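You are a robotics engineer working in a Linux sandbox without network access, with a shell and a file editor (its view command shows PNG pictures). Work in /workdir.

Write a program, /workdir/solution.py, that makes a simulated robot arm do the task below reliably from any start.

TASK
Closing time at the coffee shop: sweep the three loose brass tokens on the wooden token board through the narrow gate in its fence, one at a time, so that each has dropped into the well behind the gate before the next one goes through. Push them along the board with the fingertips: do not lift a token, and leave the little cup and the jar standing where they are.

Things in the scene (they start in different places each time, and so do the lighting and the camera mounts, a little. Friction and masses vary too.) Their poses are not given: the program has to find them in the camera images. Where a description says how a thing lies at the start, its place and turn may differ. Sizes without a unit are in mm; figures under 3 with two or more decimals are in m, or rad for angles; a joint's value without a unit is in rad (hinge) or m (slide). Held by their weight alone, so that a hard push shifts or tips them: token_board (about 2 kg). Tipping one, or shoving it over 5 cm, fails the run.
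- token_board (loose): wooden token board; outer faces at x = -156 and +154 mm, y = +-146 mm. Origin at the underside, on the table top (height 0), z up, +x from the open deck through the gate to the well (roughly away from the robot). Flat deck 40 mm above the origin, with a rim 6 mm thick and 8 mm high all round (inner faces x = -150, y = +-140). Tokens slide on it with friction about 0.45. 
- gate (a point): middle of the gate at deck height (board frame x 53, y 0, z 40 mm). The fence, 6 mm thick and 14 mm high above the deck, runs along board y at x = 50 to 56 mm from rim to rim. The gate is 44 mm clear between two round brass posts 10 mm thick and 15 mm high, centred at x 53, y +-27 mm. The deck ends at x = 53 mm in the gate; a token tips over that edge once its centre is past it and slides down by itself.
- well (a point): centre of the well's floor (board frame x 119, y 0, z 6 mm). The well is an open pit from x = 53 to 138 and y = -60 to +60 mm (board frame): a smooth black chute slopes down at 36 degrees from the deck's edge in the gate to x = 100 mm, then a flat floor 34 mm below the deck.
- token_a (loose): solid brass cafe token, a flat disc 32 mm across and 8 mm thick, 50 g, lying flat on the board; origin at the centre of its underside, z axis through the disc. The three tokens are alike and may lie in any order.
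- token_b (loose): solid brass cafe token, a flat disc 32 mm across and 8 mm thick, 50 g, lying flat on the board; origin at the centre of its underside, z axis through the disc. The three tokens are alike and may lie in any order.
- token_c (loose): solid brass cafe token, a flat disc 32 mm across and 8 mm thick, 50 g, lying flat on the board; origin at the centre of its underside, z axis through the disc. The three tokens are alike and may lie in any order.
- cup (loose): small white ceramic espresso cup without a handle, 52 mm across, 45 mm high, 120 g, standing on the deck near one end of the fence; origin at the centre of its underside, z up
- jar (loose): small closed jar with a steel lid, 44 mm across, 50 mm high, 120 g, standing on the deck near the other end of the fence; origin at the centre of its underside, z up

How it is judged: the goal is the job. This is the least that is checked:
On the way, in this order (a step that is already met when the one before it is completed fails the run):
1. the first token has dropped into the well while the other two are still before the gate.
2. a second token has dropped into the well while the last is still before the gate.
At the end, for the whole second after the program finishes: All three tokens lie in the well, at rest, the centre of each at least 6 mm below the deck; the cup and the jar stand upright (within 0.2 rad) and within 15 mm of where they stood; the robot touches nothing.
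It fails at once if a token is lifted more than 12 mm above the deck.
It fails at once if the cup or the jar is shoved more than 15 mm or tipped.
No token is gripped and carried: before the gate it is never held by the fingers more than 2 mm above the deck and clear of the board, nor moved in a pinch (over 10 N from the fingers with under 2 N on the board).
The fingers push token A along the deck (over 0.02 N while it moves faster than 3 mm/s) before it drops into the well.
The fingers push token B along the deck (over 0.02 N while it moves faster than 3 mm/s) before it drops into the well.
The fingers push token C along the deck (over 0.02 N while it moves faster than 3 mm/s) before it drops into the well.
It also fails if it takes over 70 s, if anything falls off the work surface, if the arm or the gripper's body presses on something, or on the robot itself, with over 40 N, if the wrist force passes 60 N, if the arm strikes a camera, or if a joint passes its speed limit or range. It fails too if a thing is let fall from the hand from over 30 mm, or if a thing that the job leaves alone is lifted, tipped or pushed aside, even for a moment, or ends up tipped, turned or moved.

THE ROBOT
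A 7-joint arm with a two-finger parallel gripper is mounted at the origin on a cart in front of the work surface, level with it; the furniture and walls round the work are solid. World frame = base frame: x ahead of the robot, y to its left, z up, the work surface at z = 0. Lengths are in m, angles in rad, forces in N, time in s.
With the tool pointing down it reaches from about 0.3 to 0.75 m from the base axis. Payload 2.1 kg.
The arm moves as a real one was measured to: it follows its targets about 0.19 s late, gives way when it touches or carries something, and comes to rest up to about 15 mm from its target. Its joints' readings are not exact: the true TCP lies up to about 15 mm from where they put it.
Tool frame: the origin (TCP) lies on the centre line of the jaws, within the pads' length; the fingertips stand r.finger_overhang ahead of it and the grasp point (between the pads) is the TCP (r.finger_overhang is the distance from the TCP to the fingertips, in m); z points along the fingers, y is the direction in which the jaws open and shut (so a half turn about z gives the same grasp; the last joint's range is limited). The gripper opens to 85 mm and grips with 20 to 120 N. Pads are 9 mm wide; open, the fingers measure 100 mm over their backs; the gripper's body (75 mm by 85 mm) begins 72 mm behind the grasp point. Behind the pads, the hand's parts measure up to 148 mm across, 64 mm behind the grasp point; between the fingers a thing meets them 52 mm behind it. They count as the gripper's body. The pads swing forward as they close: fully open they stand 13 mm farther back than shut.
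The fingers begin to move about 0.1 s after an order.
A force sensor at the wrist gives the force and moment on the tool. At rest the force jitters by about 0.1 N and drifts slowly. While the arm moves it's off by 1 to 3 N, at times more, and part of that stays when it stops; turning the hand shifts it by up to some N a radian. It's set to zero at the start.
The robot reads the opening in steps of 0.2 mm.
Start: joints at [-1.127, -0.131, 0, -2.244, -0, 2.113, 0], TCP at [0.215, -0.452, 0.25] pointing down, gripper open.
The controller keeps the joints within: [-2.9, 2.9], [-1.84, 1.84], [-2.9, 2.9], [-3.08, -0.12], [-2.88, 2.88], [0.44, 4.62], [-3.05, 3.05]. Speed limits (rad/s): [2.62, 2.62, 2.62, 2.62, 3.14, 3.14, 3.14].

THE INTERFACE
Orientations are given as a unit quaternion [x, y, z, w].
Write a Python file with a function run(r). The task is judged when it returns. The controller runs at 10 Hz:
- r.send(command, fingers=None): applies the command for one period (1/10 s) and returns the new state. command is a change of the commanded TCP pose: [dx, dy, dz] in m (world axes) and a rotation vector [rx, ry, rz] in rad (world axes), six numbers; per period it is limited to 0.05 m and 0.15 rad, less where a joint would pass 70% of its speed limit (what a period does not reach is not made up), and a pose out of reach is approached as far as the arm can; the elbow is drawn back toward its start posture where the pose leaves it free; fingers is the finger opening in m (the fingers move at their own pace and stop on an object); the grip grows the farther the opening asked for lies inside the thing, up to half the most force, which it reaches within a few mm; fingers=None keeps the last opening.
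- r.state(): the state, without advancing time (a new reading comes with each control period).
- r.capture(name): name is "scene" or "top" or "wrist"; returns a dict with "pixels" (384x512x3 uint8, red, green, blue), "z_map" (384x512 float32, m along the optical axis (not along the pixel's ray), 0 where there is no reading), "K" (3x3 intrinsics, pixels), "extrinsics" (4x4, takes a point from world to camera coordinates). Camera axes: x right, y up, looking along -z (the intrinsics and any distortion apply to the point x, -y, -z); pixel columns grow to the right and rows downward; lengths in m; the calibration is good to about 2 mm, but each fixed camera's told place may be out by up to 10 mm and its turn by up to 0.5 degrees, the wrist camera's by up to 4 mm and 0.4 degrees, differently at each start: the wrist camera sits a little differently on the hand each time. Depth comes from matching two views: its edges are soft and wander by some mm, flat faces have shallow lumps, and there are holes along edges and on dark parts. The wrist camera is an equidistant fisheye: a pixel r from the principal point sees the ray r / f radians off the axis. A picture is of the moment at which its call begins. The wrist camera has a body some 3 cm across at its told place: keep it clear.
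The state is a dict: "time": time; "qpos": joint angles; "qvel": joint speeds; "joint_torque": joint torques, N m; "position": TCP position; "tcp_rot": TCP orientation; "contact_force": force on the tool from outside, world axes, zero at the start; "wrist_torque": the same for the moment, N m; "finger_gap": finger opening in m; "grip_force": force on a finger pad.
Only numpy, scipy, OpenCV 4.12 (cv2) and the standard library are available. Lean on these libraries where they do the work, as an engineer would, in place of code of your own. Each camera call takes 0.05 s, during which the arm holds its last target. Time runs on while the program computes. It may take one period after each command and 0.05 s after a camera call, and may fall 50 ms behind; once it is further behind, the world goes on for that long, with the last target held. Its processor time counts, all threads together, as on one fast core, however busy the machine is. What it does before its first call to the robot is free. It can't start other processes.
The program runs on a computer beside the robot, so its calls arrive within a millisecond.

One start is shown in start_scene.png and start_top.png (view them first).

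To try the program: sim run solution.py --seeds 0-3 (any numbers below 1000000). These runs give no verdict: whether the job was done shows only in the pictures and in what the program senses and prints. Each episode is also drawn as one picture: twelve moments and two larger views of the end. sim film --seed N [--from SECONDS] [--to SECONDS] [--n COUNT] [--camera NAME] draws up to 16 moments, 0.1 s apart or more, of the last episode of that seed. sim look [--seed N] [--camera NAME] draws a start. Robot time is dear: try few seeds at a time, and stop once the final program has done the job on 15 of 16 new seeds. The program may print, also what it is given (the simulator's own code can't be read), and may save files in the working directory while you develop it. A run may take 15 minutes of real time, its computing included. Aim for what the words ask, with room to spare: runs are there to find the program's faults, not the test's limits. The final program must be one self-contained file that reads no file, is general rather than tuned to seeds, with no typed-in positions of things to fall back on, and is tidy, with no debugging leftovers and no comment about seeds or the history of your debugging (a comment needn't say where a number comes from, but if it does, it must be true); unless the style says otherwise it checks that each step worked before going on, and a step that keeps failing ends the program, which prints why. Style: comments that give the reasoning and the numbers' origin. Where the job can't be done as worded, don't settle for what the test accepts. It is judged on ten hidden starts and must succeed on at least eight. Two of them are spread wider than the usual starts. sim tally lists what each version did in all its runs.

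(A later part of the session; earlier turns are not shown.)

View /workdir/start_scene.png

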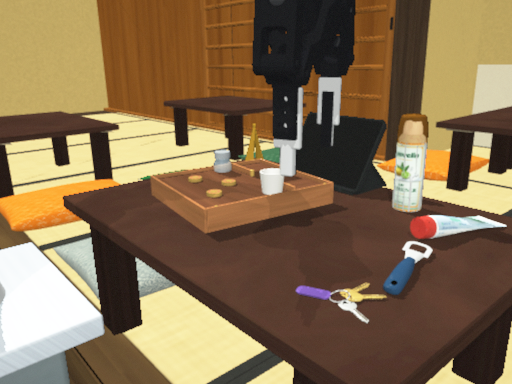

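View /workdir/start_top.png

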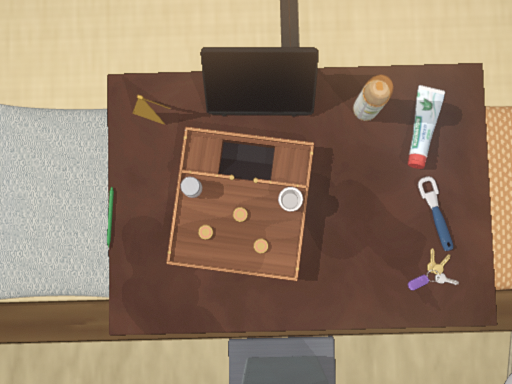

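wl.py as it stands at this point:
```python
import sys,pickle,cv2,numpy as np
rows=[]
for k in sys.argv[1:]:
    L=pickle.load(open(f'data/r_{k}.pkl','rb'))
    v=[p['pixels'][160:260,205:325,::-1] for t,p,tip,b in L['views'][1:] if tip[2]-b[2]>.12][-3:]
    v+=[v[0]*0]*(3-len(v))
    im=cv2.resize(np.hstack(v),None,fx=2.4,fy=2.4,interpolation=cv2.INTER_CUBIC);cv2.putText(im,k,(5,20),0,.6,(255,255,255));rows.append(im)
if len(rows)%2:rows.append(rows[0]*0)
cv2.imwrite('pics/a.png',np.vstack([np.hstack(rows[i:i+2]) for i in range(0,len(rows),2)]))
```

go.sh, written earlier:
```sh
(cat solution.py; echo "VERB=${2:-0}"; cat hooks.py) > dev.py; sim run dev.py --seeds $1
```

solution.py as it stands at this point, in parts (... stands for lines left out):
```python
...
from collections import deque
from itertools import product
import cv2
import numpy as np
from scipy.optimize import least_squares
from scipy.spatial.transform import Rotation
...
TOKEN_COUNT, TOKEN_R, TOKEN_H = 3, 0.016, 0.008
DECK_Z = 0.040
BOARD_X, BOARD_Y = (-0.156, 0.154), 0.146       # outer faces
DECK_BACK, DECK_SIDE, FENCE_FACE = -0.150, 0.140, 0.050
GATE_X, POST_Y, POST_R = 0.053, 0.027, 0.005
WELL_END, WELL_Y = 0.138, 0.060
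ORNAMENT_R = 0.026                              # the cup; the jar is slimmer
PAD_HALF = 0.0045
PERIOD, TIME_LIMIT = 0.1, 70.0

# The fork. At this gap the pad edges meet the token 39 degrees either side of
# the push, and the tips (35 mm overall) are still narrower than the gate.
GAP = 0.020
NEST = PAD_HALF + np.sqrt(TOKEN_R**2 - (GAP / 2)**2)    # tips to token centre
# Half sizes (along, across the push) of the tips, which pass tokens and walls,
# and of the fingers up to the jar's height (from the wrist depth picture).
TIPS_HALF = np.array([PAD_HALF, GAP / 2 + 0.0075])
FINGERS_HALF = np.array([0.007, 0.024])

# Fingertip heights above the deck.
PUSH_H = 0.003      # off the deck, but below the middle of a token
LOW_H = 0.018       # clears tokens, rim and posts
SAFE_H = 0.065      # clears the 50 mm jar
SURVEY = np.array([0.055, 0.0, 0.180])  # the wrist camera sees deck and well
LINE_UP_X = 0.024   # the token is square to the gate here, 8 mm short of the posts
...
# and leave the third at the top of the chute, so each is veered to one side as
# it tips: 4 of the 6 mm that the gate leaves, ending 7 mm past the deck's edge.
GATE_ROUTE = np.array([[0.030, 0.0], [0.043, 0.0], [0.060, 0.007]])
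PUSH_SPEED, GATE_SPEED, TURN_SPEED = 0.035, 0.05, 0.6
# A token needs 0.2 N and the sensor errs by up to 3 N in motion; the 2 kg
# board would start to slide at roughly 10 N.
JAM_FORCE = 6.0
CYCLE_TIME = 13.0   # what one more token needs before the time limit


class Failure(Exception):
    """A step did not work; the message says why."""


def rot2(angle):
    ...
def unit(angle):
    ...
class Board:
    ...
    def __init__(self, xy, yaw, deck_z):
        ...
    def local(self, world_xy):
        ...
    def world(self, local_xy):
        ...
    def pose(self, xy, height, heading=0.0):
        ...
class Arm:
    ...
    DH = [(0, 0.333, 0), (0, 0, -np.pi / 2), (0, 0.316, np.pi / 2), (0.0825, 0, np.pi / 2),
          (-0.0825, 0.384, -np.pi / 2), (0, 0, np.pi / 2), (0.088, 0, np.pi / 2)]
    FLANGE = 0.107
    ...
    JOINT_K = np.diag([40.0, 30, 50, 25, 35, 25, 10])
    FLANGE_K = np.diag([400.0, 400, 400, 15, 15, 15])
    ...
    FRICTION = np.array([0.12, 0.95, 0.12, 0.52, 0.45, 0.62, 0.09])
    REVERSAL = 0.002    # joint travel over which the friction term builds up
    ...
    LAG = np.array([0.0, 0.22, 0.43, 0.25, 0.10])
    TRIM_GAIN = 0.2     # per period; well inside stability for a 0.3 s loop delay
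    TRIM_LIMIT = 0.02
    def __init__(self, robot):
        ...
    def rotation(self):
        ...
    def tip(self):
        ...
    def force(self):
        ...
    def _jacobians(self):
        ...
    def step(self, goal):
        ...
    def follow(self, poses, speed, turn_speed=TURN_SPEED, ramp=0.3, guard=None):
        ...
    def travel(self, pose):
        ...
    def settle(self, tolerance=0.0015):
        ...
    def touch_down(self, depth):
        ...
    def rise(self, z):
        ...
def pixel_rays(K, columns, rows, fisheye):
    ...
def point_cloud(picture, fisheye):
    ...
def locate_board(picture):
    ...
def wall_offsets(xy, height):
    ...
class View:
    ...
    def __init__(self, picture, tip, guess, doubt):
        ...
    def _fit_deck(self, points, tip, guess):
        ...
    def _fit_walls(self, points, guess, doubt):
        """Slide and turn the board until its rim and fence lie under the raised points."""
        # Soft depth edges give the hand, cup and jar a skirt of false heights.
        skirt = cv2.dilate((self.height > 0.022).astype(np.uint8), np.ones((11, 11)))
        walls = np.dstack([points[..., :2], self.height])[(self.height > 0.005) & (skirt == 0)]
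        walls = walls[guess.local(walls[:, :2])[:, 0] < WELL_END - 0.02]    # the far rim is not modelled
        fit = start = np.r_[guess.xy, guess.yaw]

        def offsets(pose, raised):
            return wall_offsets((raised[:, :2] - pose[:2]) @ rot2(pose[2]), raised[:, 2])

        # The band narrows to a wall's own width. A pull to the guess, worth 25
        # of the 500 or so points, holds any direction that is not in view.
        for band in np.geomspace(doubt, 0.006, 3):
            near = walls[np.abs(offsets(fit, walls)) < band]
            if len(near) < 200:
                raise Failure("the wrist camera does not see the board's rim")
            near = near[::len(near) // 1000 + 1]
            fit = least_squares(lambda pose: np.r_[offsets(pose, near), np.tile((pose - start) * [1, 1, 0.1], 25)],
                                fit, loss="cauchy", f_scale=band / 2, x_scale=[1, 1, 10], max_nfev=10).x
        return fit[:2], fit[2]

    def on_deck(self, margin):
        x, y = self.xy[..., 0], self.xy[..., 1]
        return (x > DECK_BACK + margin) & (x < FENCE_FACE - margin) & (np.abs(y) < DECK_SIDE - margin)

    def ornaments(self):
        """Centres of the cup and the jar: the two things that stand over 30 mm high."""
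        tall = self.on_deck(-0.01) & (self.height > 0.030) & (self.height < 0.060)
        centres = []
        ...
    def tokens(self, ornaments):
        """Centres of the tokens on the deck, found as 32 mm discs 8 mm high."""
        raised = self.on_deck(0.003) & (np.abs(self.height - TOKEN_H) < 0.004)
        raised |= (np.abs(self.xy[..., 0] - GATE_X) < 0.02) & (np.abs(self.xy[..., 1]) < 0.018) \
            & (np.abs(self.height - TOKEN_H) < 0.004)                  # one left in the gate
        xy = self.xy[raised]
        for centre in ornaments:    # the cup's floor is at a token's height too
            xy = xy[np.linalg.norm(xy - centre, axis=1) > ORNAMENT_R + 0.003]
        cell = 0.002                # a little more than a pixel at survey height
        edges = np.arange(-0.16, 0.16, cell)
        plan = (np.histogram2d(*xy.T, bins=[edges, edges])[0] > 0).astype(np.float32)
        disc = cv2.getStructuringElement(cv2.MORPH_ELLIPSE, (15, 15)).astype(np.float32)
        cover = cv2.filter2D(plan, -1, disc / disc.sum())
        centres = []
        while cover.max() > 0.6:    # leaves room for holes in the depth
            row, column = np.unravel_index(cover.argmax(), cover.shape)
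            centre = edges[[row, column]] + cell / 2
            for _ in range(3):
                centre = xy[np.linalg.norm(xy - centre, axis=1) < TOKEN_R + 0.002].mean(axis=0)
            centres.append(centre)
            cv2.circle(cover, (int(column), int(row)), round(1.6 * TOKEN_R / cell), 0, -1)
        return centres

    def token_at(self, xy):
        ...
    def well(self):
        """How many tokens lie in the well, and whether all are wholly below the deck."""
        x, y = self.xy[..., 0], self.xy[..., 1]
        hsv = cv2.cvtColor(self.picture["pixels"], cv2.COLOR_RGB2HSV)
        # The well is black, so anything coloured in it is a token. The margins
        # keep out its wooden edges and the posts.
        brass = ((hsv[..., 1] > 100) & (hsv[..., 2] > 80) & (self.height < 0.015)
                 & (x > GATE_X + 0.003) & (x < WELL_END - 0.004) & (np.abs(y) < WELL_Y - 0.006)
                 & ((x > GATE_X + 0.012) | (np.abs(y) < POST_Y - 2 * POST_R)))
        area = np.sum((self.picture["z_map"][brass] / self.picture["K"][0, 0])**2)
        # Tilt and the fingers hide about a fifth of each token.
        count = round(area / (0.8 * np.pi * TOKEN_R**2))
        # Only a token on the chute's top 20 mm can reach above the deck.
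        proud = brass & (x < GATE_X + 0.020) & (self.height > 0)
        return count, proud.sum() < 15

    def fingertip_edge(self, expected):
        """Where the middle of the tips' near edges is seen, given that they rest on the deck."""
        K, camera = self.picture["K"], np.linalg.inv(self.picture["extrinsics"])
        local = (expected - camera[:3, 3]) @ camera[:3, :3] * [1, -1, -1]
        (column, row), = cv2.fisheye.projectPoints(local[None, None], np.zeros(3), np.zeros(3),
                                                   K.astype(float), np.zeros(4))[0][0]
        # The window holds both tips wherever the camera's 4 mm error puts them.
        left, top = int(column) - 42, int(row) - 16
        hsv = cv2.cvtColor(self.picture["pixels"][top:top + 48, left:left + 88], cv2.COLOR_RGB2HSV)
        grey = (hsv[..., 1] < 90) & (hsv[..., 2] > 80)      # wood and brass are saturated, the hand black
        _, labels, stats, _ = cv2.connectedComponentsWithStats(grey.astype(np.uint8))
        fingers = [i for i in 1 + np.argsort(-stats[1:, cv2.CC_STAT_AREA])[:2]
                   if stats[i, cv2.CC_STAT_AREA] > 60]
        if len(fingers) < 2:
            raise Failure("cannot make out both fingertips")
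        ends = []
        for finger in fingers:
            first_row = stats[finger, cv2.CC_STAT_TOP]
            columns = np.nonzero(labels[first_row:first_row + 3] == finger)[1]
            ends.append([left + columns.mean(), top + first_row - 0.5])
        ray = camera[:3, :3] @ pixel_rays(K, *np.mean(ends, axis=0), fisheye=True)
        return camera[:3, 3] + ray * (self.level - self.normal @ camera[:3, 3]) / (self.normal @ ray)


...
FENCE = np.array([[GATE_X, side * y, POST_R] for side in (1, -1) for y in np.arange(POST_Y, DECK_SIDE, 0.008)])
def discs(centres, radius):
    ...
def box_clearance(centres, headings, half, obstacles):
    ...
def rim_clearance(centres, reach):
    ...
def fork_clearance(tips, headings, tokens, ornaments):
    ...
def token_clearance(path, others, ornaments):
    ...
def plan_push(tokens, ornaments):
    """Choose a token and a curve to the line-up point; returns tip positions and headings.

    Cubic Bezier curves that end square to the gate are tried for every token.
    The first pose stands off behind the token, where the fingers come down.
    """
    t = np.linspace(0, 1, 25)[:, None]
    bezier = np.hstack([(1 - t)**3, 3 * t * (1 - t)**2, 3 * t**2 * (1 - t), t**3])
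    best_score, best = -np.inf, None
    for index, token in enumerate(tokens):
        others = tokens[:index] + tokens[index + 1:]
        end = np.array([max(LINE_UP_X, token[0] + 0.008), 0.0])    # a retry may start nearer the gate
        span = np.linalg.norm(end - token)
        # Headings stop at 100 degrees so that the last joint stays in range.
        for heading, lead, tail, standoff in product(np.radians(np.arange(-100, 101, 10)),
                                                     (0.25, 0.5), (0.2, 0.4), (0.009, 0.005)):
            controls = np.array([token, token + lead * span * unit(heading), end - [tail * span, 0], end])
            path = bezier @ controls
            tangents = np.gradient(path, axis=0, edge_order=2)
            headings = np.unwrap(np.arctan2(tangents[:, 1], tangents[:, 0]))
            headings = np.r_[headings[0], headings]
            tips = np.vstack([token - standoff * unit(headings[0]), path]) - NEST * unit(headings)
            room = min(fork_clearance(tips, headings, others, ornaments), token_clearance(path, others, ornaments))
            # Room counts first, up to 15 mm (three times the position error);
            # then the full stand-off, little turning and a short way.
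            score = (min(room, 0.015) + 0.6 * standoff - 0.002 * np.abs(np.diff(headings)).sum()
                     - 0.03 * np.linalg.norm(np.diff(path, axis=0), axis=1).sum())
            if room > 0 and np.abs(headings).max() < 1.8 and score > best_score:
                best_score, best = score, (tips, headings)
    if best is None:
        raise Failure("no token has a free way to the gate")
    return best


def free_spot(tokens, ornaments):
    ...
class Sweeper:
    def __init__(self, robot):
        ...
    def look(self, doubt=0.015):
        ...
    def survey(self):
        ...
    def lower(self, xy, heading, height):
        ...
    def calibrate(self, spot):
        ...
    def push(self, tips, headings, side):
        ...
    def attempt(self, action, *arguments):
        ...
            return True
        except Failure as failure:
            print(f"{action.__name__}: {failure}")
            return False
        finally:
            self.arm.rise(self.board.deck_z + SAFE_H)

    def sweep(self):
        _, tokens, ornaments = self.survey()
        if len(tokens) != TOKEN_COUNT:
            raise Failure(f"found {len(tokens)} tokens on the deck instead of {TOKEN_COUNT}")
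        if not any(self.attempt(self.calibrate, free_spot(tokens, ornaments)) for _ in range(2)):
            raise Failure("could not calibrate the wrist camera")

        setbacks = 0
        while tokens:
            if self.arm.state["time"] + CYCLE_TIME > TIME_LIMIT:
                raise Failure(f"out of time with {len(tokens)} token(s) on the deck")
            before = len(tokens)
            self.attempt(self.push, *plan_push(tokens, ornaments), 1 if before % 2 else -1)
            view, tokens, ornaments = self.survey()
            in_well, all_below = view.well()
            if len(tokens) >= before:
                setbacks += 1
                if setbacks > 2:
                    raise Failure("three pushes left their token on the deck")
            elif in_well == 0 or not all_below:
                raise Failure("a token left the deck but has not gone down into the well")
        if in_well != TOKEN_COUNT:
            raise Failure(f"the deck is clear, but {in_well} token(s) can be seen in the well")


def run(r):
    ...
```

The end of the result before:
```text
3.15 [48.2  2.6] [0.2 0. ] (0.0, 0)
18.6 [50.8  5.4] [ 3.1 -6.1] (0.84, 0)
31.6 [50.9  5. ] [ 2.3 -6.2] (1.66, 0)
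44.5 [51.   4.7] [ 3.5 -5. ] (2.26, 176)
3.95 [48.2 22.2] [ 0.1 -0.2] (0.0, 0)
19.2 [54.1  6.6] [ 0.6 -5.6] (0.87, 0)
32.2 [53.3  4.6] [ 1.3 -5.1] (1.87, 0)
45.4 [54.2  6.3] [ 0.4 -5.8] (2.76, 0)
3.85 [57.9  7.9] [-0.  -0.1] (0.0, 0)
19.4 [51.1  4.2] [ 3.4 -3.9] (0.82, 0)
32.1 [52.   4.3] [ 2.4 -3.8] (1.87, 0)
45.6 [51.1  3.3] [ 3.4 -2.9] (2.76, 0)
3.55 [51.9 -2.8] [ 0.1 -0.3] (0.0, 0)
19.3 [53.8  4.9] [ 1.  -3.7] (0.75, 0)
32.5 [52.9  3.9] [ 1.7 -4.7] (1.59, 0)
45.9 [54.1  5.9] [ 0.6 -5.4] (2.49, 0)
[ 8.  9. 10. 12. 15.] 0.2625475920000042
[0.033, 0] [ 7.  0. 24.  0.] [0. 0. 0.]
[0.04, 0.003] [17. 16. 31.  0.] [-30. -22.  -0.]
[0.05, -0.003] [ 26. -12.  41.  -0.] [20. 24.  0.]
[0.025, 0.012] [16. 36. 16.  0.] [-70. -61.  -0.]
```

```bash
cd /workdir; sed -i 's/hide about a fifth of each token/hide about an eighth of each token (measured)/; s/area \/ (0.8 \* np.pi/area \/ (0.87 * np.pi/' solution.py; sh go.sh 10-15 > o.txt; cat o.txt; python3 wl.py $(awk '/ log /{print $2}' o.txt)
```

View /workdir/pics/a.png

```text
seed 10: ran (45.63 s, 0.07 s of it while the program computed)
  peaks (forces smoothed over 0.04 s; joint_speed as a share of its limit): {'wrist_N': 4.74, 'joint_speed': 0.41}
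  printed:
    3.4 survey [-56.5 -71. ] [-26.5  -1. ] [-71.   55.5] orn [  20.   107.5   18.6 -109.5] well (0, np.True_) board [531.6  33.5] -13.6
      shift [-1.5 -2.5 -1.5]
      push heading 0 err [0.6 1.1 1.5] h 2.1..4.5 dF [0.6 0.4 0.9] end [43.3  5.9]
    18.3 survey [-71.   55.5] [-56.5 -71.7] orn [  20.3  107.2   18.5 -110.6] well (1, np.True_) board [530.7  37.5] -13.3
      push heading -40 err [0.4 1.9 1.3] h 2.2..4.7 dF [0.6 0.5 0.8] end [42.6 -6.2]
    31.1 survey [-56.6 -71.3] orn [  19.7  107.5   18.5 -109.5] well (2, np.True_) board [530.7  36.7] -13.6
      push heading 50 err [0.7 2.2 1.6] h 2.3..5.0 dF [1.1 0.7 0.6] end [43.6  6.1]
    44.3 survey orn [  19.9  107.7   18.6 -109.2] well (3, np.True_) board [530.6  36.7] -13.5
    Done: all three tokens are in the well.
    log 5316
seed 11: ran (47.13 s, 0.08 s of it while the program computed)
  peaks (forces smoothed over 0.04 s; joint_speed as a share of its limit): {'wrist_N': 5.28, 'joint_speed': 0.41}
  printed:
    3.5 survey [-86.6  79.5] [-77.3 -65.4] [-62.4   8.4] orn [  18.   108.7   20.3 -110.2] well (0, np.True_) board [535.8 100.5] -18.4
      shift [-2.7  1.4 -0.9]
      push heading -10 err [0.5 2.  1.4] h 2.2..4.5 dF [1.4 0.8 1.9] end [42.5  7.3]
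    19.0 survey [-76.5 -65.7] [-86.6  79.5] orn [  17.2  108.8   21.4 -110.2] well (1, np.True_) board [533.  100.3] -18.6
      push heading 40 err [0.9 2.1 1.5] h 2.3..4.8 dF [0.9 1.4 0.9] end [43.1 -7.5]
    32.1 survey [-87.3  79.6] orn [  17.3  108.9   21.1 -111.2] well (2, np.True_) board [532.9 100.3] -18.6
      push heading -40 err [0.6 1.5 0.9] h 2.4..4.1 dF [1.2 0.8 1.7] end [42.4  7.3]
    45.8 survey orn [  17.2  109.    20.7 -110.8] well (3, np.True_) board [533.1 100.6] -18.5
    Done: all three tokens are in the well.
    log 5357
seed 12: ran (46.93 s, 0.07 s of it while the program computed)
  peaks (forces smoothed over 0.04 s; joint_speed as a share of its limit): {'wrist_N': 4.34, 'joint_speed': 0.4}
  printed:
    4.2 survey [-77.7  57.8] [-62.4   6.9] [-93.5 -65.3] orn [  15.8  109.5   14.3 -109.4] well (0, np.True_) board [570.1 194.6] -12.7
      shift [ 2.  -0.4  3.6]
      push heading -0 err [0.6 1.5 1.6] h 2.3..4.6 dF [0.9 0.9 1.5] end [42.9  7.2]
    20.2 survey [-92.7 -64.7] [-77.9  58.6] orn [  16.1  109.7   14.4 -109.1] well (1, np.True_) board [571.6 194.2] -12.6
      push heading -30 err [0.7 1.6 1.3] h 2.5..4.3 dF [1.  0.6 1.4] end [42.8 -6.5]
    32.8 survey [-93.1 -64.6] orn [  15.9  109.5   14.1 -109.3] well (2, np.True_) board [571.6 194.1] -12.6
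      push heading 30 err [0.8 1.3 1.6] h 2.2..5.1 dF [1.5 0.8 1.3] end [43.7  6.8]
    45.6 survey orn [  15.6  109.4   14.3 -109.1] well (3, np.True_) board [571.4 194.2] -12.6
    Done: all three tokens are in the well.
    log 5701
seed 13: ran (49.42 s, 0.07 s of it while the program computed)
  peaks (forces smoothed over 0.04 s; joint_speed as a share of its limit): {'wrist_N': 4.45, 'joint_speed': 0.39}
  printed:
    3.6 survey [-89.8  79.9] [-81.2 -56.8] [-68.3   7.8] orn [  15.   109.2   16.1 -109. ] well (0, np.True_) board [578.4  18.3] -9.2
      shift [1.1 2.2 3. ]
      push heading -10 err [0.6 3.3 1.7] h 2.1..4.8 dF [0.7 0.8 0.6] end [42.7  6.6]
    21.1 survey [-89.1  80.1] [-80.8 -56.9] orn [  14.6  109.1   16.  -109.2] well (1, np.True_) board [578.9  16.3] -9.3
      push heading 30 err [0.9 2.4 1.5] h 2.4..5.1 dF [1.1 0.6 0.9] end [43.1 -7.4]
    34.2 survey [-89.   78.9] orn [  14.8  108.9   16.1 -110.1] well (2, np.True_) board [578.7  16.2] -9.2
      push heading -40 err [0.5 1.9 1.5] h 2.2..4.8 dF [1.  1.5 0.7] end [42.7  6. ]
    48.1 survey orn [  14.7  108.1   15.7 -110.7] well (3, np.True_) board [579.2  17. ] -9.1
    Done: all three tokens are in the well.
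    log 5784
seed 14: ran (45.33 s, 0.07 s of it while the program computed)
  peaks (forces smoothed over 0.04 s; joint_speed as a share of its limit): {'wrist_N': 4.55, 'joint_speed': 0.4}
  printed:
    3.2 survey [-64.3  67.3] [-59.8 -79. ] [-33.2  -1.4] orn [  16.   108.9   20.  -108.7] well (0, np.True_) board [557.2 -79.5] 15.0
      shift [-0.9  0.9  2. ]
      push heading 0 err [0.7 3.2 1.6] h 2.2..4.6 dF [0.6 0.8 0.6] end [43.   6.9]
    18.2 survey [-64.4  67.3] [-60.5 -79.6] orn [  15.7  108.7   19.  -109.3] well (1, np.True_) board [556.7 -80.7] 14.9
      push heading -40 err [0.5 2.2 1.6] h 2.4..5.0 dF [1.6 0.8 0.6] end [42.8 -6.9]
    31.4 survey [-60.7 -79.5] orn [  16.5  107.9   19.2 -108.9] well (2, np.True_) board [556.6 -80.7] 14.9
      push heading 50 err [1.  1.9 1.2] h 1.9..4.3 dF [0.7 1.4 0.7] end [43.1  7.3]
    44.0 survey orn [  15.9  108.9   19.2 -108.7] well (3, np.True_) board [556.5 -80.8] 14.9
    Done: all three tokens are in the well.
    log 5571
seed 15: ran (45.32 s, 0.07 s of it while the program computed)
  peaks (forces smoothed over 0.04 s; joint_speed as a share of its limit): {'wrist_N': 5.78, 'joint_speed': 0.43}
  printed:
    3.6 survey [-67.8  55.8] [-59.3 -57.2] [-51.8  -1. ] orn [  11.9  111.    16.3 -106.7] well (0, np.True_) board [501.9 186.5] -17.8
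      shift [ 0.4 -3.6  2.8]
      push heading 0 err [0.6 1.6 1.4] h 2.2..4.4 dF [0.9 0.7 1. ] end [42.9  7.4]
    19.4 survey [-67.6  54.4] [-59.4 -58.2] orn [  12.4  109.8   15.8 -108.1] well (1, np.True_) board [503.4 191.5] -17.7
      push heading 40 err [0.9 2.1 1.6] h 2.5..4.7 dF [0.8 0.7 1.5] end [43.2 -7.5]
    31.5 survey [-67.5  54.9] orn [  12.6  110.2   16.2 -107.8] well (2, np.True_) board [503.2 191. ] -17.8
      push heading -40 err [1.2 1.8 0.9] h 2.3..4.1 dF [1.4 0.7 2.4] end [42.1  7.9]
    44.0 survey orn [  12.3  110.9   16.2 -107.2] well (3, np.True_) board [503.3 190.5] -17.8
    Done: all three tokens are in the well.
    log 5018
seed 10 drawn, picture: /workdir/pics/film_21_10.png
seed 11 drawn, picture: /workdir/pics/film_21_11.png
seed 12 drawn, picture: /workdir/pics/film_21_12.png
seed 13 drawn, picture: /workdir/pics/film_21_13.png
seed 14 drawn, picture: /workdir/pics/film_21_14.png
seed 15 drawn, picture: /workdir/pics/film_21_15.png
6 run
```

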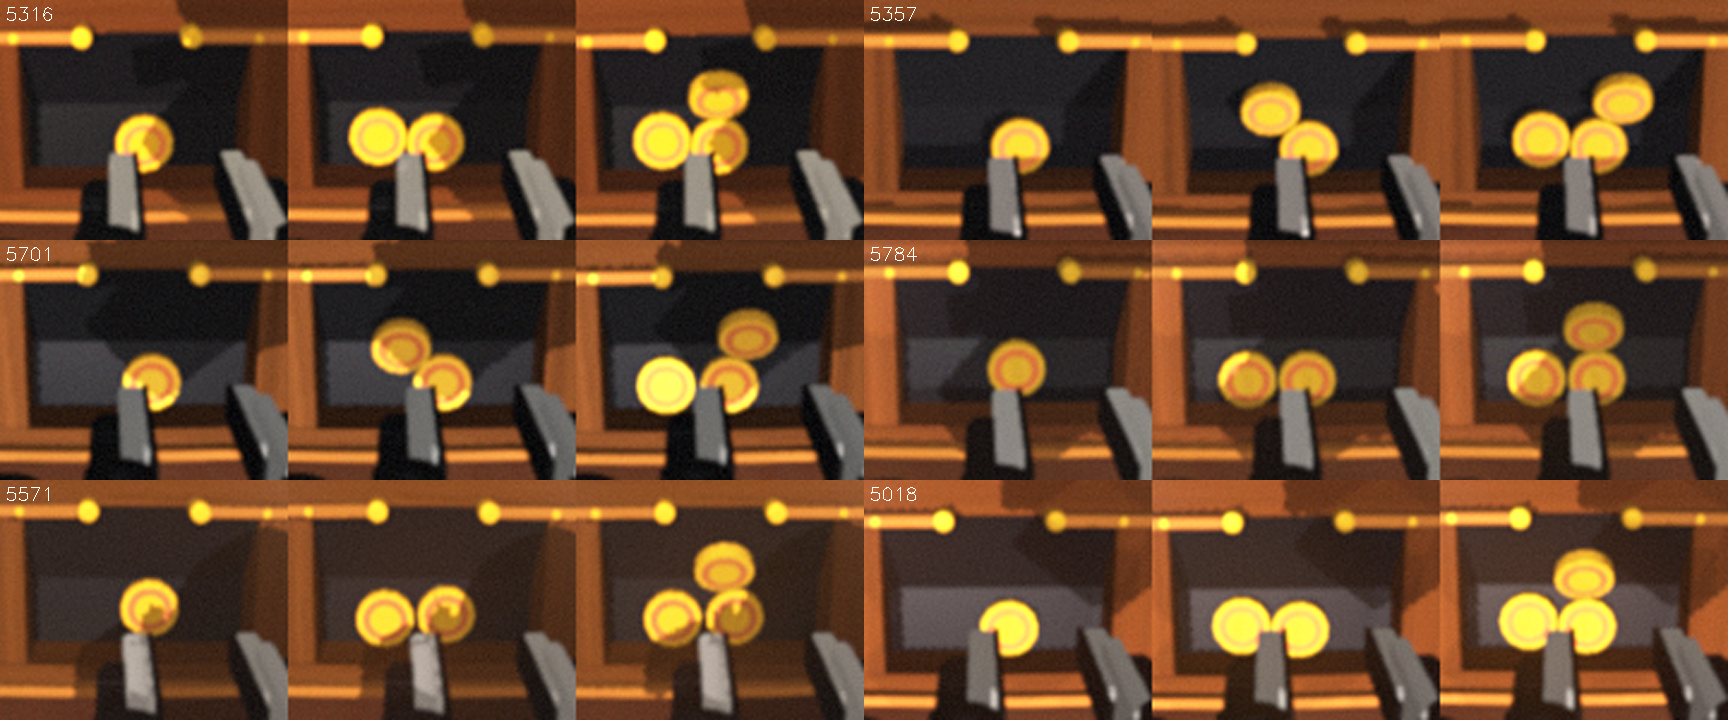

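```bash
cd /workdir; cat > col.py <<'E'
import glob,pickle,cv2,numpy as np
for f in sorted(glob.glob('data/r_*')):
    L=pickle.load(open(f,'rb'));p=L['views'][3][1]['pixels'];h=cv2.cvtColor(p[208:256,240:335],cv2.COLOR_RGB2HSV)
    g=(h[...,1]<90)&(h[...,2]>80);e=cv2.erode(g.astype('u1'),np.ones((3,3)))>0
    k=(h[...,1]<90)&(cv2.dilate(g.astype('u1'),np.ones((7,7)))==0)
    print(f,'finger S',np.percentile(h[e][:,1],[50,95]),'V',np.percentile(h[e][:,2],[5,50]),'wood S',np.percentile(h[:10,:,1],[1,50]),'dark V',np.percentile(h[k][:,2],[50,99]))
E
python3 col.py
(cat solution.py; cat <<'E'
def run(r):
    s=Sweeper(r);s.sweep();ims=[]
    for i in range(9):
        v=s.look();ims.append(v.picture['pixels'][160:260,215:315,::-1])
        for k in range(14):r.send(np.zeros(6))
    cv2.imwrite('pics/creep%d.png'%(s.board.xy[0]*100),cv2.resize(np.hstack(ims),None,fx=2,fy=2,interpolation=cv2.INTER_CUBIC))
E
) > creep.py; sim run creep.py --seeds 11-12; python3 -c "
import cv2,glob,numpy as np;cv2.imwrite('pics/a.png',np.vstack([cv2.imread(f) for f in sorted(glob.glob('pics/creep*'))]))"
```

View /workdir/pics/a.png

```text
data/r_5018.pkl finger S [25. 32.] V [105. 121.] wood S [170.49 185.  ] dark V [25.   35.76]
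data/r_5154.pkl finger S [ 5. 11.] V [210. 234.] wood S [154.49 167.  ] dark V [38.   63.92]
data/r_5316.pkl finger S [33. 37.] V [166. 182.] wood S [171. 186.] dark V [23.   39.44]
data/r_5357.pkl finger S [22. 27.] V [127. 151.] wood S [166.49 183.  ] dark V [19.   27.16]
data/r_5571.pkl finger S [30. 37.] V [126. 142.] wood S [163. 185.] dark V [34.   50.78]
data/r_5662.pkl finger S [41. 45.] V [139. 154.] wood S [158. 175.] dark V [24.   32.52]
data/r_5701.pkl finger S [10. 17.] V [102.45 113.  ] wood S [156. 175.] dark V [15.   24.48]
data/r_5726.pkl finger S [20. 25.] V [145. 170.] wood S [176. 183.] dark V [23.   32.98]
data/r_5784.pkl finger S [15. 19.] V [157. 170.] wood S [161. 174.] dark V [29. 40.]
data/r_5889.pkl finger S [19. 24.] V [176. 193.] wood S [151.49 166.  ] dark V [28.   45.28]
seed 11: ran (60.18 s, 0.08 s of it while the program computed)
  peaks (forces smoothed over 0.04 s; joint_speed as a share of its limit): {'wrist_N': 5.28, 'joint_speed': 0.41}
seed 12: ran (59.98 s, 0.07 s of it while the program computed)
  peaks (forces smoothed over 0.04 s; joint_speed as a share of its limit): {'wrist_N': 4.34, 'joint_speed': 0.4}
seed 11 drawn, picture: /workdir/pics/film_23_11.png
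seed 12 drawn, picture: /workdir/pics/film_23_12.png
2 run
```

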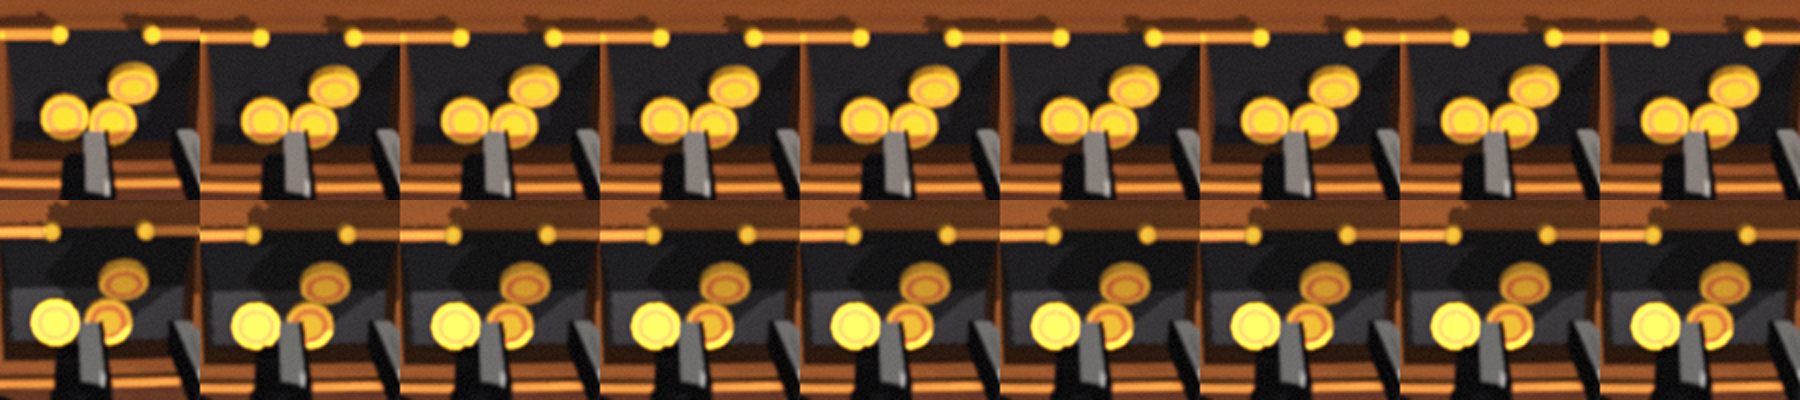

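```bash
cd /workdir; python3 - <<'E'
s=open('solution.py').read()
def rep(a,b):
    global s
    assert s.count(a)==1,a
    s=s.replace(a,b)
rep('''        grey = (hsv[..., 1] < 90) & (hsv[..., 2] > 80)      # wood and brass are saturated, the hand black
        _, labels, stats, _ = cv2.connectedComponentsWithStats(grey.astype(np.uint8))
''','''        # Wood and brass are saturated. Of what is left the tips are the bright
        # part and the hand the dark one, at a level that depends on the light.
        brightness = np.where(hsv[..., 1] < 90, hsv[..., 2], 0).astype(np.uint8)
        _, grey = cv2.threshold(brightness, 0, 1, cv2.THRESH_OTSU)
        _, labels, stats, _ = cv2.connectedComponentsWithStats(grey)
''')
rep('''worth 25
        # of the 500 or so points, holds''','''worth 25
        # of up to 1000 points, holds''')
rep('''up to 15 mm (three times the position error);
            # then the full''','''up to 15 mm (well over the position error);
            # then the full''')
rep('''# Half sizes (along, across the push) of the tips, which pass tokens and walls,
# and of the fingers up to the jar's height (from the wrist depth picture).''','''# Half sizes (along, across the push) of the 7.5 mm thick tips, which pass tokens
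# and walls, and of the fingers up to the jar's height (from wrist depth pictures).''')
rep("CYCLE_TIME = 13.0   # what one more token needs before the time limit","CYCLE_TIME = 14.0   # one token takes 10 to 14 s, so a later start could overrun")
rep('''            self.attempt(self.push, *plan_push(tokens, ornaments), 1 if before % 2 else -1)
''','''            side = 1 if before % 2 else -1      # left, right, left
            self.attempt(self.push, *plan_push(tokens, ornaments), side)
''')
rep('''    def sweep(self):
''','''    def sweep(self):
        """Survey, calibrate, then push and check one token after another."""
''')
rep('''        raised = self.on_deck(0.003) & (np.abs(self.height - TOKEN_H) < 0.004)
        raised |= (np.abs(self.xy[..., 0] - GATE_X) < 0.02) & (np.abs(self.xy[..., 1]) < 0.018) \\
            & (np.abs(self.height - TOKEN_H) < 0.004)                  # one left in the gate
        xy = self.xy[raised]
''','''        in_gate = np.linalg.norm(self.xy - [GATE_X, 0], axis=-1) < POST_Y - 2 * POST_R
        xy = self.xy[(self.on_deck(0.003) | in_gate) & (np.abs(self.height - TOKEN_H) < 0.004)]
''')
rep('''    def on_deck(self, margin):
''','''    def on_deck(self, margin):
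        """Mask of the pixels over the open deck, at least `margin` from its walls."""
''')
open('solution.py','w').write(s)
E
cat > off5.py <<'E'
import glob,pickle
from solution import *
np.set_printoptions(precision=1,suppress=True)
for f in sorted(glob.glob('data/r_*')):
    L=pickle.load(open(f,'rb'));t,p,tip,b=L['views'][3];v=View(p,tip,Board(*b),.015)
    e=tip-.0045*np.r_[unit(b[1]),0];d=e-v.fingertip_edge(e);n=[]
    for t,p,tp,bb in L['views']:
        if tp[2]-bb[2]>.12:w=View(p,tp,Board(*bb),.045);n.append(len(w.tokens(w.ornaments())))
    print(f,np.r_[d[:2]@rot2(b[1]),d[2]]*[1,-1,-1]*1e3,n)
E
python3 off5.py; sed -n '1,70p;345,560p' solution.py
```

```text
data/r_5018.pkl [ 0.4 -3.5  2.9] [3, 2, 1, 0]
data/r_5154.pkl [-0.8  1.   3.1] [3, 2, 1, 0]
data/r_5316.pkl [-1.5 -2.5 -1.5] [3, 2, 1, 0]
data/r_5357.pkl [-2.7  1.4 -0.9] [3, 2, 1, 0]
data/r_5571.pkl [-0.9  1.   2. ] [3, 2, 1, 0]
data/r_5662.pkl [-0.9 -2.6  1.1] [3, 2, 1, 0]
data/r_5701.pkl [ 2.  -0.3  3.5] [3, 2, 1, 0]
data/r_5726.pkl [-2.9  0.9 -0.7] [3, 2, 1, 0]
data/r_5784.pkl [1.1 2.2 2.9] [3, 2, 1, 0]
data/r_5889.pkl [0.8 0.1 2.3] [3, 2, 1, 0]
"""Sweep three tokens through the gate of the token board, one at a time.

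The jaws are held 20 mm apart and used as a fork: a disc pushed by two edges
centres itself between them, so it follows the hand without being gripped.

The top camera only finds the board. Everything finer comes from the wrist
camera, which is calibrated against the fingertips by one touch on the deck.
The joint readings are off by an amount that changes with the arm's pose, so
moves are written in the board's frame and that frame is measured again close
to wherever accuracy is needed.

Units: m, rad, N, s. "Board coordinates" are the task's board x and y, with
height counted from the deck.
"""
from collections import deque
from itertools import product

import cv2
import numpy as np
from scipy.optimize import least_squares
from scipy.spatial.transform import Rotation

# Sizes from the task description.
TOKEN_COUNT, TOKEN_R, TOKEN_H = 3, 0.016, 0.008
DECK_Z = 0.040
BOARD_X, BOARD_Y = (-0.156, 0.154), 0.146       # outer faces
DECK_BACK, DECK_SIDE, FENCE_FACE = -0.150, 0.140, 0.050
GATE_X, POST_Y, POST_R = 0.053, 0.027, 0.005
WELL_END, WELL_Y = 0.138, 0.060
ORNAMENT_R = 0.026                              # the cup; the jar is slimmer
PAD_HALF = 0.0045
PERIOD, TIME_LIMIT = 0.1, 70.0

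# The fork. At this gap the pad edges meet the token 39 degrees either side of
# the push, and the tips (35 mm overall) are still narrower than the gate.
GAP = 0.020
NEST = PAD_HALF + np.sqrt(TOKEN_R**2 - (GAP / 2)**2)    # tips to token centre
# Half sizes (along, across the push) of the 7.5 mm thick tips, which pass tokens
# and walls, and of the fingers up to the jar's height (from wrist depth pictures).
TIPS_HALF = np.array([PAD_HALF, GAP / 2 + 0.0075])
FINGERS_HALF = np.array([0.007, 0.024])

# Fingertip heights above the deck.
PUSH_H = 0.003      # off the deck, but below the middle of a token
LOW_H = 0.018       # clears tokens, rim and posts
SAFE_H = 0.065      # clears the 50 mm jar
SURVEY = np.array([0.055, 0.0, 0.180])  # the wrist camera sees deck and well

LINE_UP_X = 0.024   # the token is square to the gate here, 8 mm short of the posts
# The token's way from there. Tokens sent out dead straight queue up in the well
# and leave the third at the top of the chute, so each is veered to one side as
# it tips: 4 of the 6 mm that the gate leaves, ending 7 mm past the deck's edge.
GATE_ROUTE = np.array([[0.030, 0.0], [0.043, 0.0], [0.060, 0.007]])
PUSH_SPEED, GATE_SPEED, TURN_SPEED = 0.035, 0.05, 0.6
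# A token needs 0.2 N and the sensor errs by up to 3 N in motion; the 2 kg
# board would start to slide at roughly 10 N.
JAM_FORCE = 6.0
CYCLE_TIME = 14.0   # one token takes 10 to 14 s, so a later start could overrun


class Failure(Exception):
    """A step did not work; the message says why."""


def rot2(angle):
    c, s = np.cos(angle), np.sin(angle)
    return np.array([[c, -s], [s, c]])


def unit(angle):
        return np.array(centres)

    def tokens(self, ornaments):
        """Centres of the tokens on the deck, found as 32 mm discs 8 mm high."""
        in_gate = np.linalg.norm(self.xy - [GATE_X, 0], axis=-1) < POST_Y - 2 * POST_R
        xy = self.xy[(self.on_deck(0.003) | in_gate) & (np.abs(self.height - TOKEN_H) < 0.004)]
        for centre in ornaments:    # the cup's floor is at a token's height too
            xy = xy[np.linalg.norm(xy - centre, axis=1) > ORNAMENT_R + 0.003]
        cell = 0.002                # a little more than a pixel at survey height
        edges = np.arange(-0.16, 0.16, cell)
        plan = (np.histogram2d(*xy.T, bins=[edges, edges])[0] > 0).astype(np.float32)
        disc = cv2.getStructuringElement(cv2.MORPH_ELLIPSE, (15, 15)).astype(np.float32)
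        cover = cv2.filter2D(plan, -1, disc / disc.sum())
        centres = []
        while cover.max() > 0.6:    # leaves room for holes in the depth
            row, column = np.unravel_index(cover.argmax(), cover.shape)
            centre = edges[[row, column]] + cell / 2
            for _ in range(3):
                centre = xy[np.linalg.norm(xy - centre, axis=1) < TOKEN_R + 0.002].mean(axis=0)
            centres.append(centre)
            cv2.circle(cover, (int(column), int(row)), round(1.6 * TOKEN_R / cell), 0, -1)
        return centres

    def token_at(self, xy):
        """Whether the spot `xy` stands at a token's height."""
        heights = self.height[np.linalg.norm(self.xy - xy, axis=-1) < 0.007]
        return len(heights) > 20 and abs(np.median(heights) - TOKEN_H) < 0.004

    def well(self):
        """How many tokens lie in the well, and whether all are wholly below the deck."""
        x, y = self.xy[..., 0], self.xy[..., 1]
        hsv = cv2.cvtColor(self.picture["pixels"], cv2.COLOR_RGB2HSV)
        # The well is black, so anything coloured in it is a token. The margins
        # keep out its wooden edges and the posts.
        brass = ((hsv[..., 1] > 100) & (hsv[..., 2] > 80) & (self.height < 0.015)
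                 & (x > GATE_X + 0.003) & (x < WELL_END - 0.004) & (np.abs(y) < WELL_Y - 0.006)
                 & ((x > GATE_X + 0.012) | (np.abs(y) < POST_Y - 2 * POST_R)))
        area = np.sum((self.picture["z_map"][brass] / self.picture["K"][0, 0])**2)
        # Tilt and the fingers hide about an eighth of each token (measured).
        count = round(area / (0.87 * np.pi * TOKEN_R**2))
        # Only a token on the chute's top 20 mm can reach above the deck.
        proud = brass & (x < GATE_X + 0.020) & (self.height > 0)
        return count, proud.sum() < 15

    def fingertip_edge(self, expected):
        """Where the middle of the tips' near edges is seen, given that they rest on the deck."""
        K, camera = self.picture["K"], np.linalg.inv(self.picture["extrinsics"])
        local = (expected - camera[:3, 3]) @ camera[:3, :3] * [1, -1, -1]
        (column, row), = cv2.fisheye.projectPoints(local[None, None], np.zeros(3), np.zeros(3),
                                                   K.astype(float), np.zeros(4))[0][0]
        # The window holds both tips wherever the camera's 4 mm error puts them.
        left, top = int(column) - 42, int(row) - 16
        hsv = cv2.cvtColor(self.picture["pixels"][top:top + 48, left:left + 88], cv2.COLOR_RGB2HSV)
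        # Wood and brass are saturated. Of what is left the tips are the bright
        # part and the hand the dark one, at a level that depends on the light.
        brightness = np.where(hsv[..., 1] < 90, hsv[..., 2], 0).astype(np.uint8)
        _, grey = cv2.threshold(brightness, 0, 1, cv2.THRESH_OTSU)
        _, labels, stats, _ = cv2.connectedComponentsWithStats(grey)
        fingers = [i for i in 1 + np.argsort(-stats[1:, cv2.CC_STAT_AREA])[:2]
                   if stats[i, cv2.CC_STAT_AREA] > 60]
        if len(fingers) < 2:
            raise Failure("cannot make out both fingertips")
        ends = []
        for finger in fingers:
            first_row = stats[finger, cv2.CC_STAT_TOP]
            columns = np.nonzero(labels[first_row:first_row + 3] == finger)[1]
            ends.append([left + columns.mean(), top + first_row - 0.5])
        ray = camera[:3, :3] @ pixel_rays(K, *np.mean(ends, axis=0), fisheye=True)
        return camera[:3, 3] + ray * (self.level - self.normal @ camera[:3, 3]) / (self.normal @ ray)


# --------------------------------------------------------------- planning

# Obstacles are discs (x, y, radius); the fence is a row of them from each post.
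FENCE = np.array([[GATE_X, side * y, POST_R] for side in (1, -1) for y in np.arange(POST_Y, DECK_SIDE, 0.008)])


def discs(centres, radius):
    return np.array([[*xy, radius] for xy in centres]).reshape(-1, 3)


def box_clearance(centres, headings, half, obstacles):
    """Least room between a box, at a row of poses, and the discs `obstacles`."""
    offsets = obstacles[:, None, :2] - centres
    local = np.stack([(offsets * unit(headings + turn)).sum(axis=-1) for turn in (0, np.pi / 2)], axis=-1)
    return (np.linalg.norm(np.maximum(np.abs(local) - half, 0), axis=-1) - obstacles[:, 2:]).min()


def rim_clearance(centres, reach):
    """Least room to the rim for things that extend `reach` in board x and y."""
    return min((centres - reach)[:, 0].min() - DECK_BACK, DECK_SIDE - (np.abs(centres) + reach)[:, 1].max())


def fork_clearance(tips, headings, tokens, ornaments):
    """Least room round the fingers at a row of poses."""
    reach = np.abs(unit(headings)) * TIPS_HALF[0] + np.abs(unit(headings + np.pi / 2)) * TIPS_HALF[1]
    return min(rim_clearance(tips, reach),
               box_clearance(tips, headings, TIPS_HALF, np.vstack([FENCE, discs(tokens, TOKEN_R)])),
               box_clearance(tips, headings, FINGERS_HALF, discs(ornaments, ORNAMENT_R)))


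def token_clearance(path, others, ornaments):
    """Least room round a token that moves along `path`."""
    obstacles = np.vstack([FENCE, discs(others, TOKEN_R), discs(ornaments, ORNAMENT_R)])
    room = (np.linalg.norm(obstacles[:, None, :2] - path, axis=-1) - obstacles[:, 2:]).min()
    return min(rim_clearance(path, TOKEN_R), room - TOKEN_R)


def plan_push(tokens, ornaments):
    """Choose a token and a curve to the line-up point; returns tip positions and headings.

    Cubic Bezier curves that end square to the gate are tried for every token.
    The first pose stands off behind the token, where the fingers come down.
    """
    t = np.linspace(0, 1, 25)[:, None]
    bezier = np.hstack([(1 - t)**3, 3 * t * (1 - t)**2, 3 * t**2 * (1 - t), t**3])
    best_score, best = -np.inf, None
    for index, token in enumerate(tokens):
        others = tokens[:index] + tokens[index + 1:]
        end = np.array([max(LINE_UP_X, token[0] + 0.008), 0.0])    # a retry may start nearer the gate
        span = np.linalg.norm(end - token)
        # Headings stop at 100 degrees so that the last joint stays in range.
        for heading, lead, tail, standoff in product(np.radians(np.arange(-100, 101, 10)),
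                                                     (0.25, 0.5), (0.2, 0.4), (0.009, 0.005)):
            controls = np.array([token, token + lead * span * unit(heading), end - [tail * span, 0], end])
            path = bezier @ controls
            tangents = np.gradient(path, axis=0, edge_order=2)
            headings = np.unwrap(np.arctan2(tangents[:, 1], tangents[:, 0]))
            headings = np.r_[headings[0], headings]
            tips = np.vstack([token - standoff * unit(headings[0]), path]) - NEST * unit(headings)
            room = min(fork_clearance(tips, headings, others, ornaments), token_clearance(path, others, ornaments))
            # Room counts first, up to 15 mm (well over the position error);
            # then the full stand-off, little turning and a short way.
            score = (min(room, 0.015) + 0.6 * standoff - 0.002 * np.abs(np.diff(headings)).sum()
                     - 0.03 * np.linalg.norm(np.diff(path, axis=0), axis=1).sum())
            if room > 0 and np.abs(headings).max() < 1.8 and score > best_score:
                best_score, best = score, (tips, headings)
    if best is None:
        raise Failure("no token has a free way to the gate")
    return best


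def free_spot(tokens, ornaments):
    """A patch of bare deck for the calibrating touch, as near the gate as may be."""
    spots = np.array(list(product(np.arange(-0.13, 0.03, 0.005), np.arange(-0.10, 0.101, 0.005))))
    for spot in sorted(spots, key=lambda xy: np.linalg.norm(xy - [GATE_X, 0])):
        # A wide margin, as the camera is not yet calibrated.
        if fork_clearance(spot[None], np.zeros(1), tokens, ornaments) > 0.015:
            return spot
    raise Failure("no bare patch of deck to touch")


# ---------------------------------------------------------------- the job

class Sweeper:
    def __init__(self, robot):
        self.robot = robot
        self.arm = Arm(robot)
        self.board = locate_board(robot.capture("top"))
        self.camera_shift = np.zeros(3)     # correction to the wrist camera's place, tool frame

    def look(self, doubt=0.015):
        """Take a wrist picture and update the board's pose from it."""
        picture = dict(self.robot.capture("wrist"))
        camera = np.linalg.inv(picture["extrinsics"])
        camera[:3, 3] += self.arm.rotation.apply(self.camera_shift)
        picture["extrinsics"] = np.linalg.inv(camera)
        view = View(picture, self.arm.tip, self.board, doubt)
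        self.board = view.board
        return view

    def survey(self):
        """Look at the whole board from above; returns the view, the tokens, and cup and jar."""
        self.arm.travel(self.board.pose(SURVEY[:2], SURVEY[2]))
        self.arm.settle(tolerance=0.005)
        view = self.look(doubt=0.045)       # enough for the top camera's error plus the arm's
        ornaments = view.ornaments()
        return view, view.tokens(ornaments), ornaments

    def lower(self, xy, heading, height):
        """Bring the tips down over a spot, measuring the board again on the way."""
        self.arm.travel(self.board.pose(xy, SAFE_H, heading))
        self.arm.settle(tolerance=0.003)
        self.look()
        self.arm.follow([self.board.pose(xy, height, heading)], speed=0.08, guard=JAM_FORCE)
        self.arm.settle()
        self.look()

    def calibrate(self, spot):
        """Find the wrist camera's true place on the hand.

        While the tips rest on the deck, the ray to them meets the deck's plane
        exactly where they are. That fixes all three directions at once.
        """
        arm = self.arm
        self.lower(spot, 0.0, 0.012)
        arm.touch_down(depth=0.025)
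        edge = arm.tip + arm.rotation.apply([-PAD_HALF, 0, 0])
        shift = arm.rotation.inv().apply(edge - self.look().fingertip_edge(edge))
        if np.linalg.norm(shift) > 0.012:   # 4 mm each way, plus 0.4 degrees and the depth's error
            raise Failure("the fingertips are not where the wrist camera should see them")
        self.camera_shift += shift

    def push(self, tips, headings, side):
        """Take one token along its planned curve and through the gate, veering to `side` (+-1)."""
        arm = self.arm
        self.lower(tips[0], headings[0], LOW_H)
        arm.follow([self.board.pose(tips[0], PUSH_H, headings[0])], speed=0.03, guard=JAM_FORCE)
        arm.settle()
        arm.follow([self.board.pose(xy, PUSH_H, heading) for xy, heading in zip(tips, headings)],
                   PUSH_SPEED, guard=JAM_FORCE)
        arm.settle()
        # The gate leaves 6 mm each side, so aim from here, just before it.
        view = self.look()
        token = self.board.local(arm.tip[:2]) + [NEST, 0]
        if not view.token_at(token):
```

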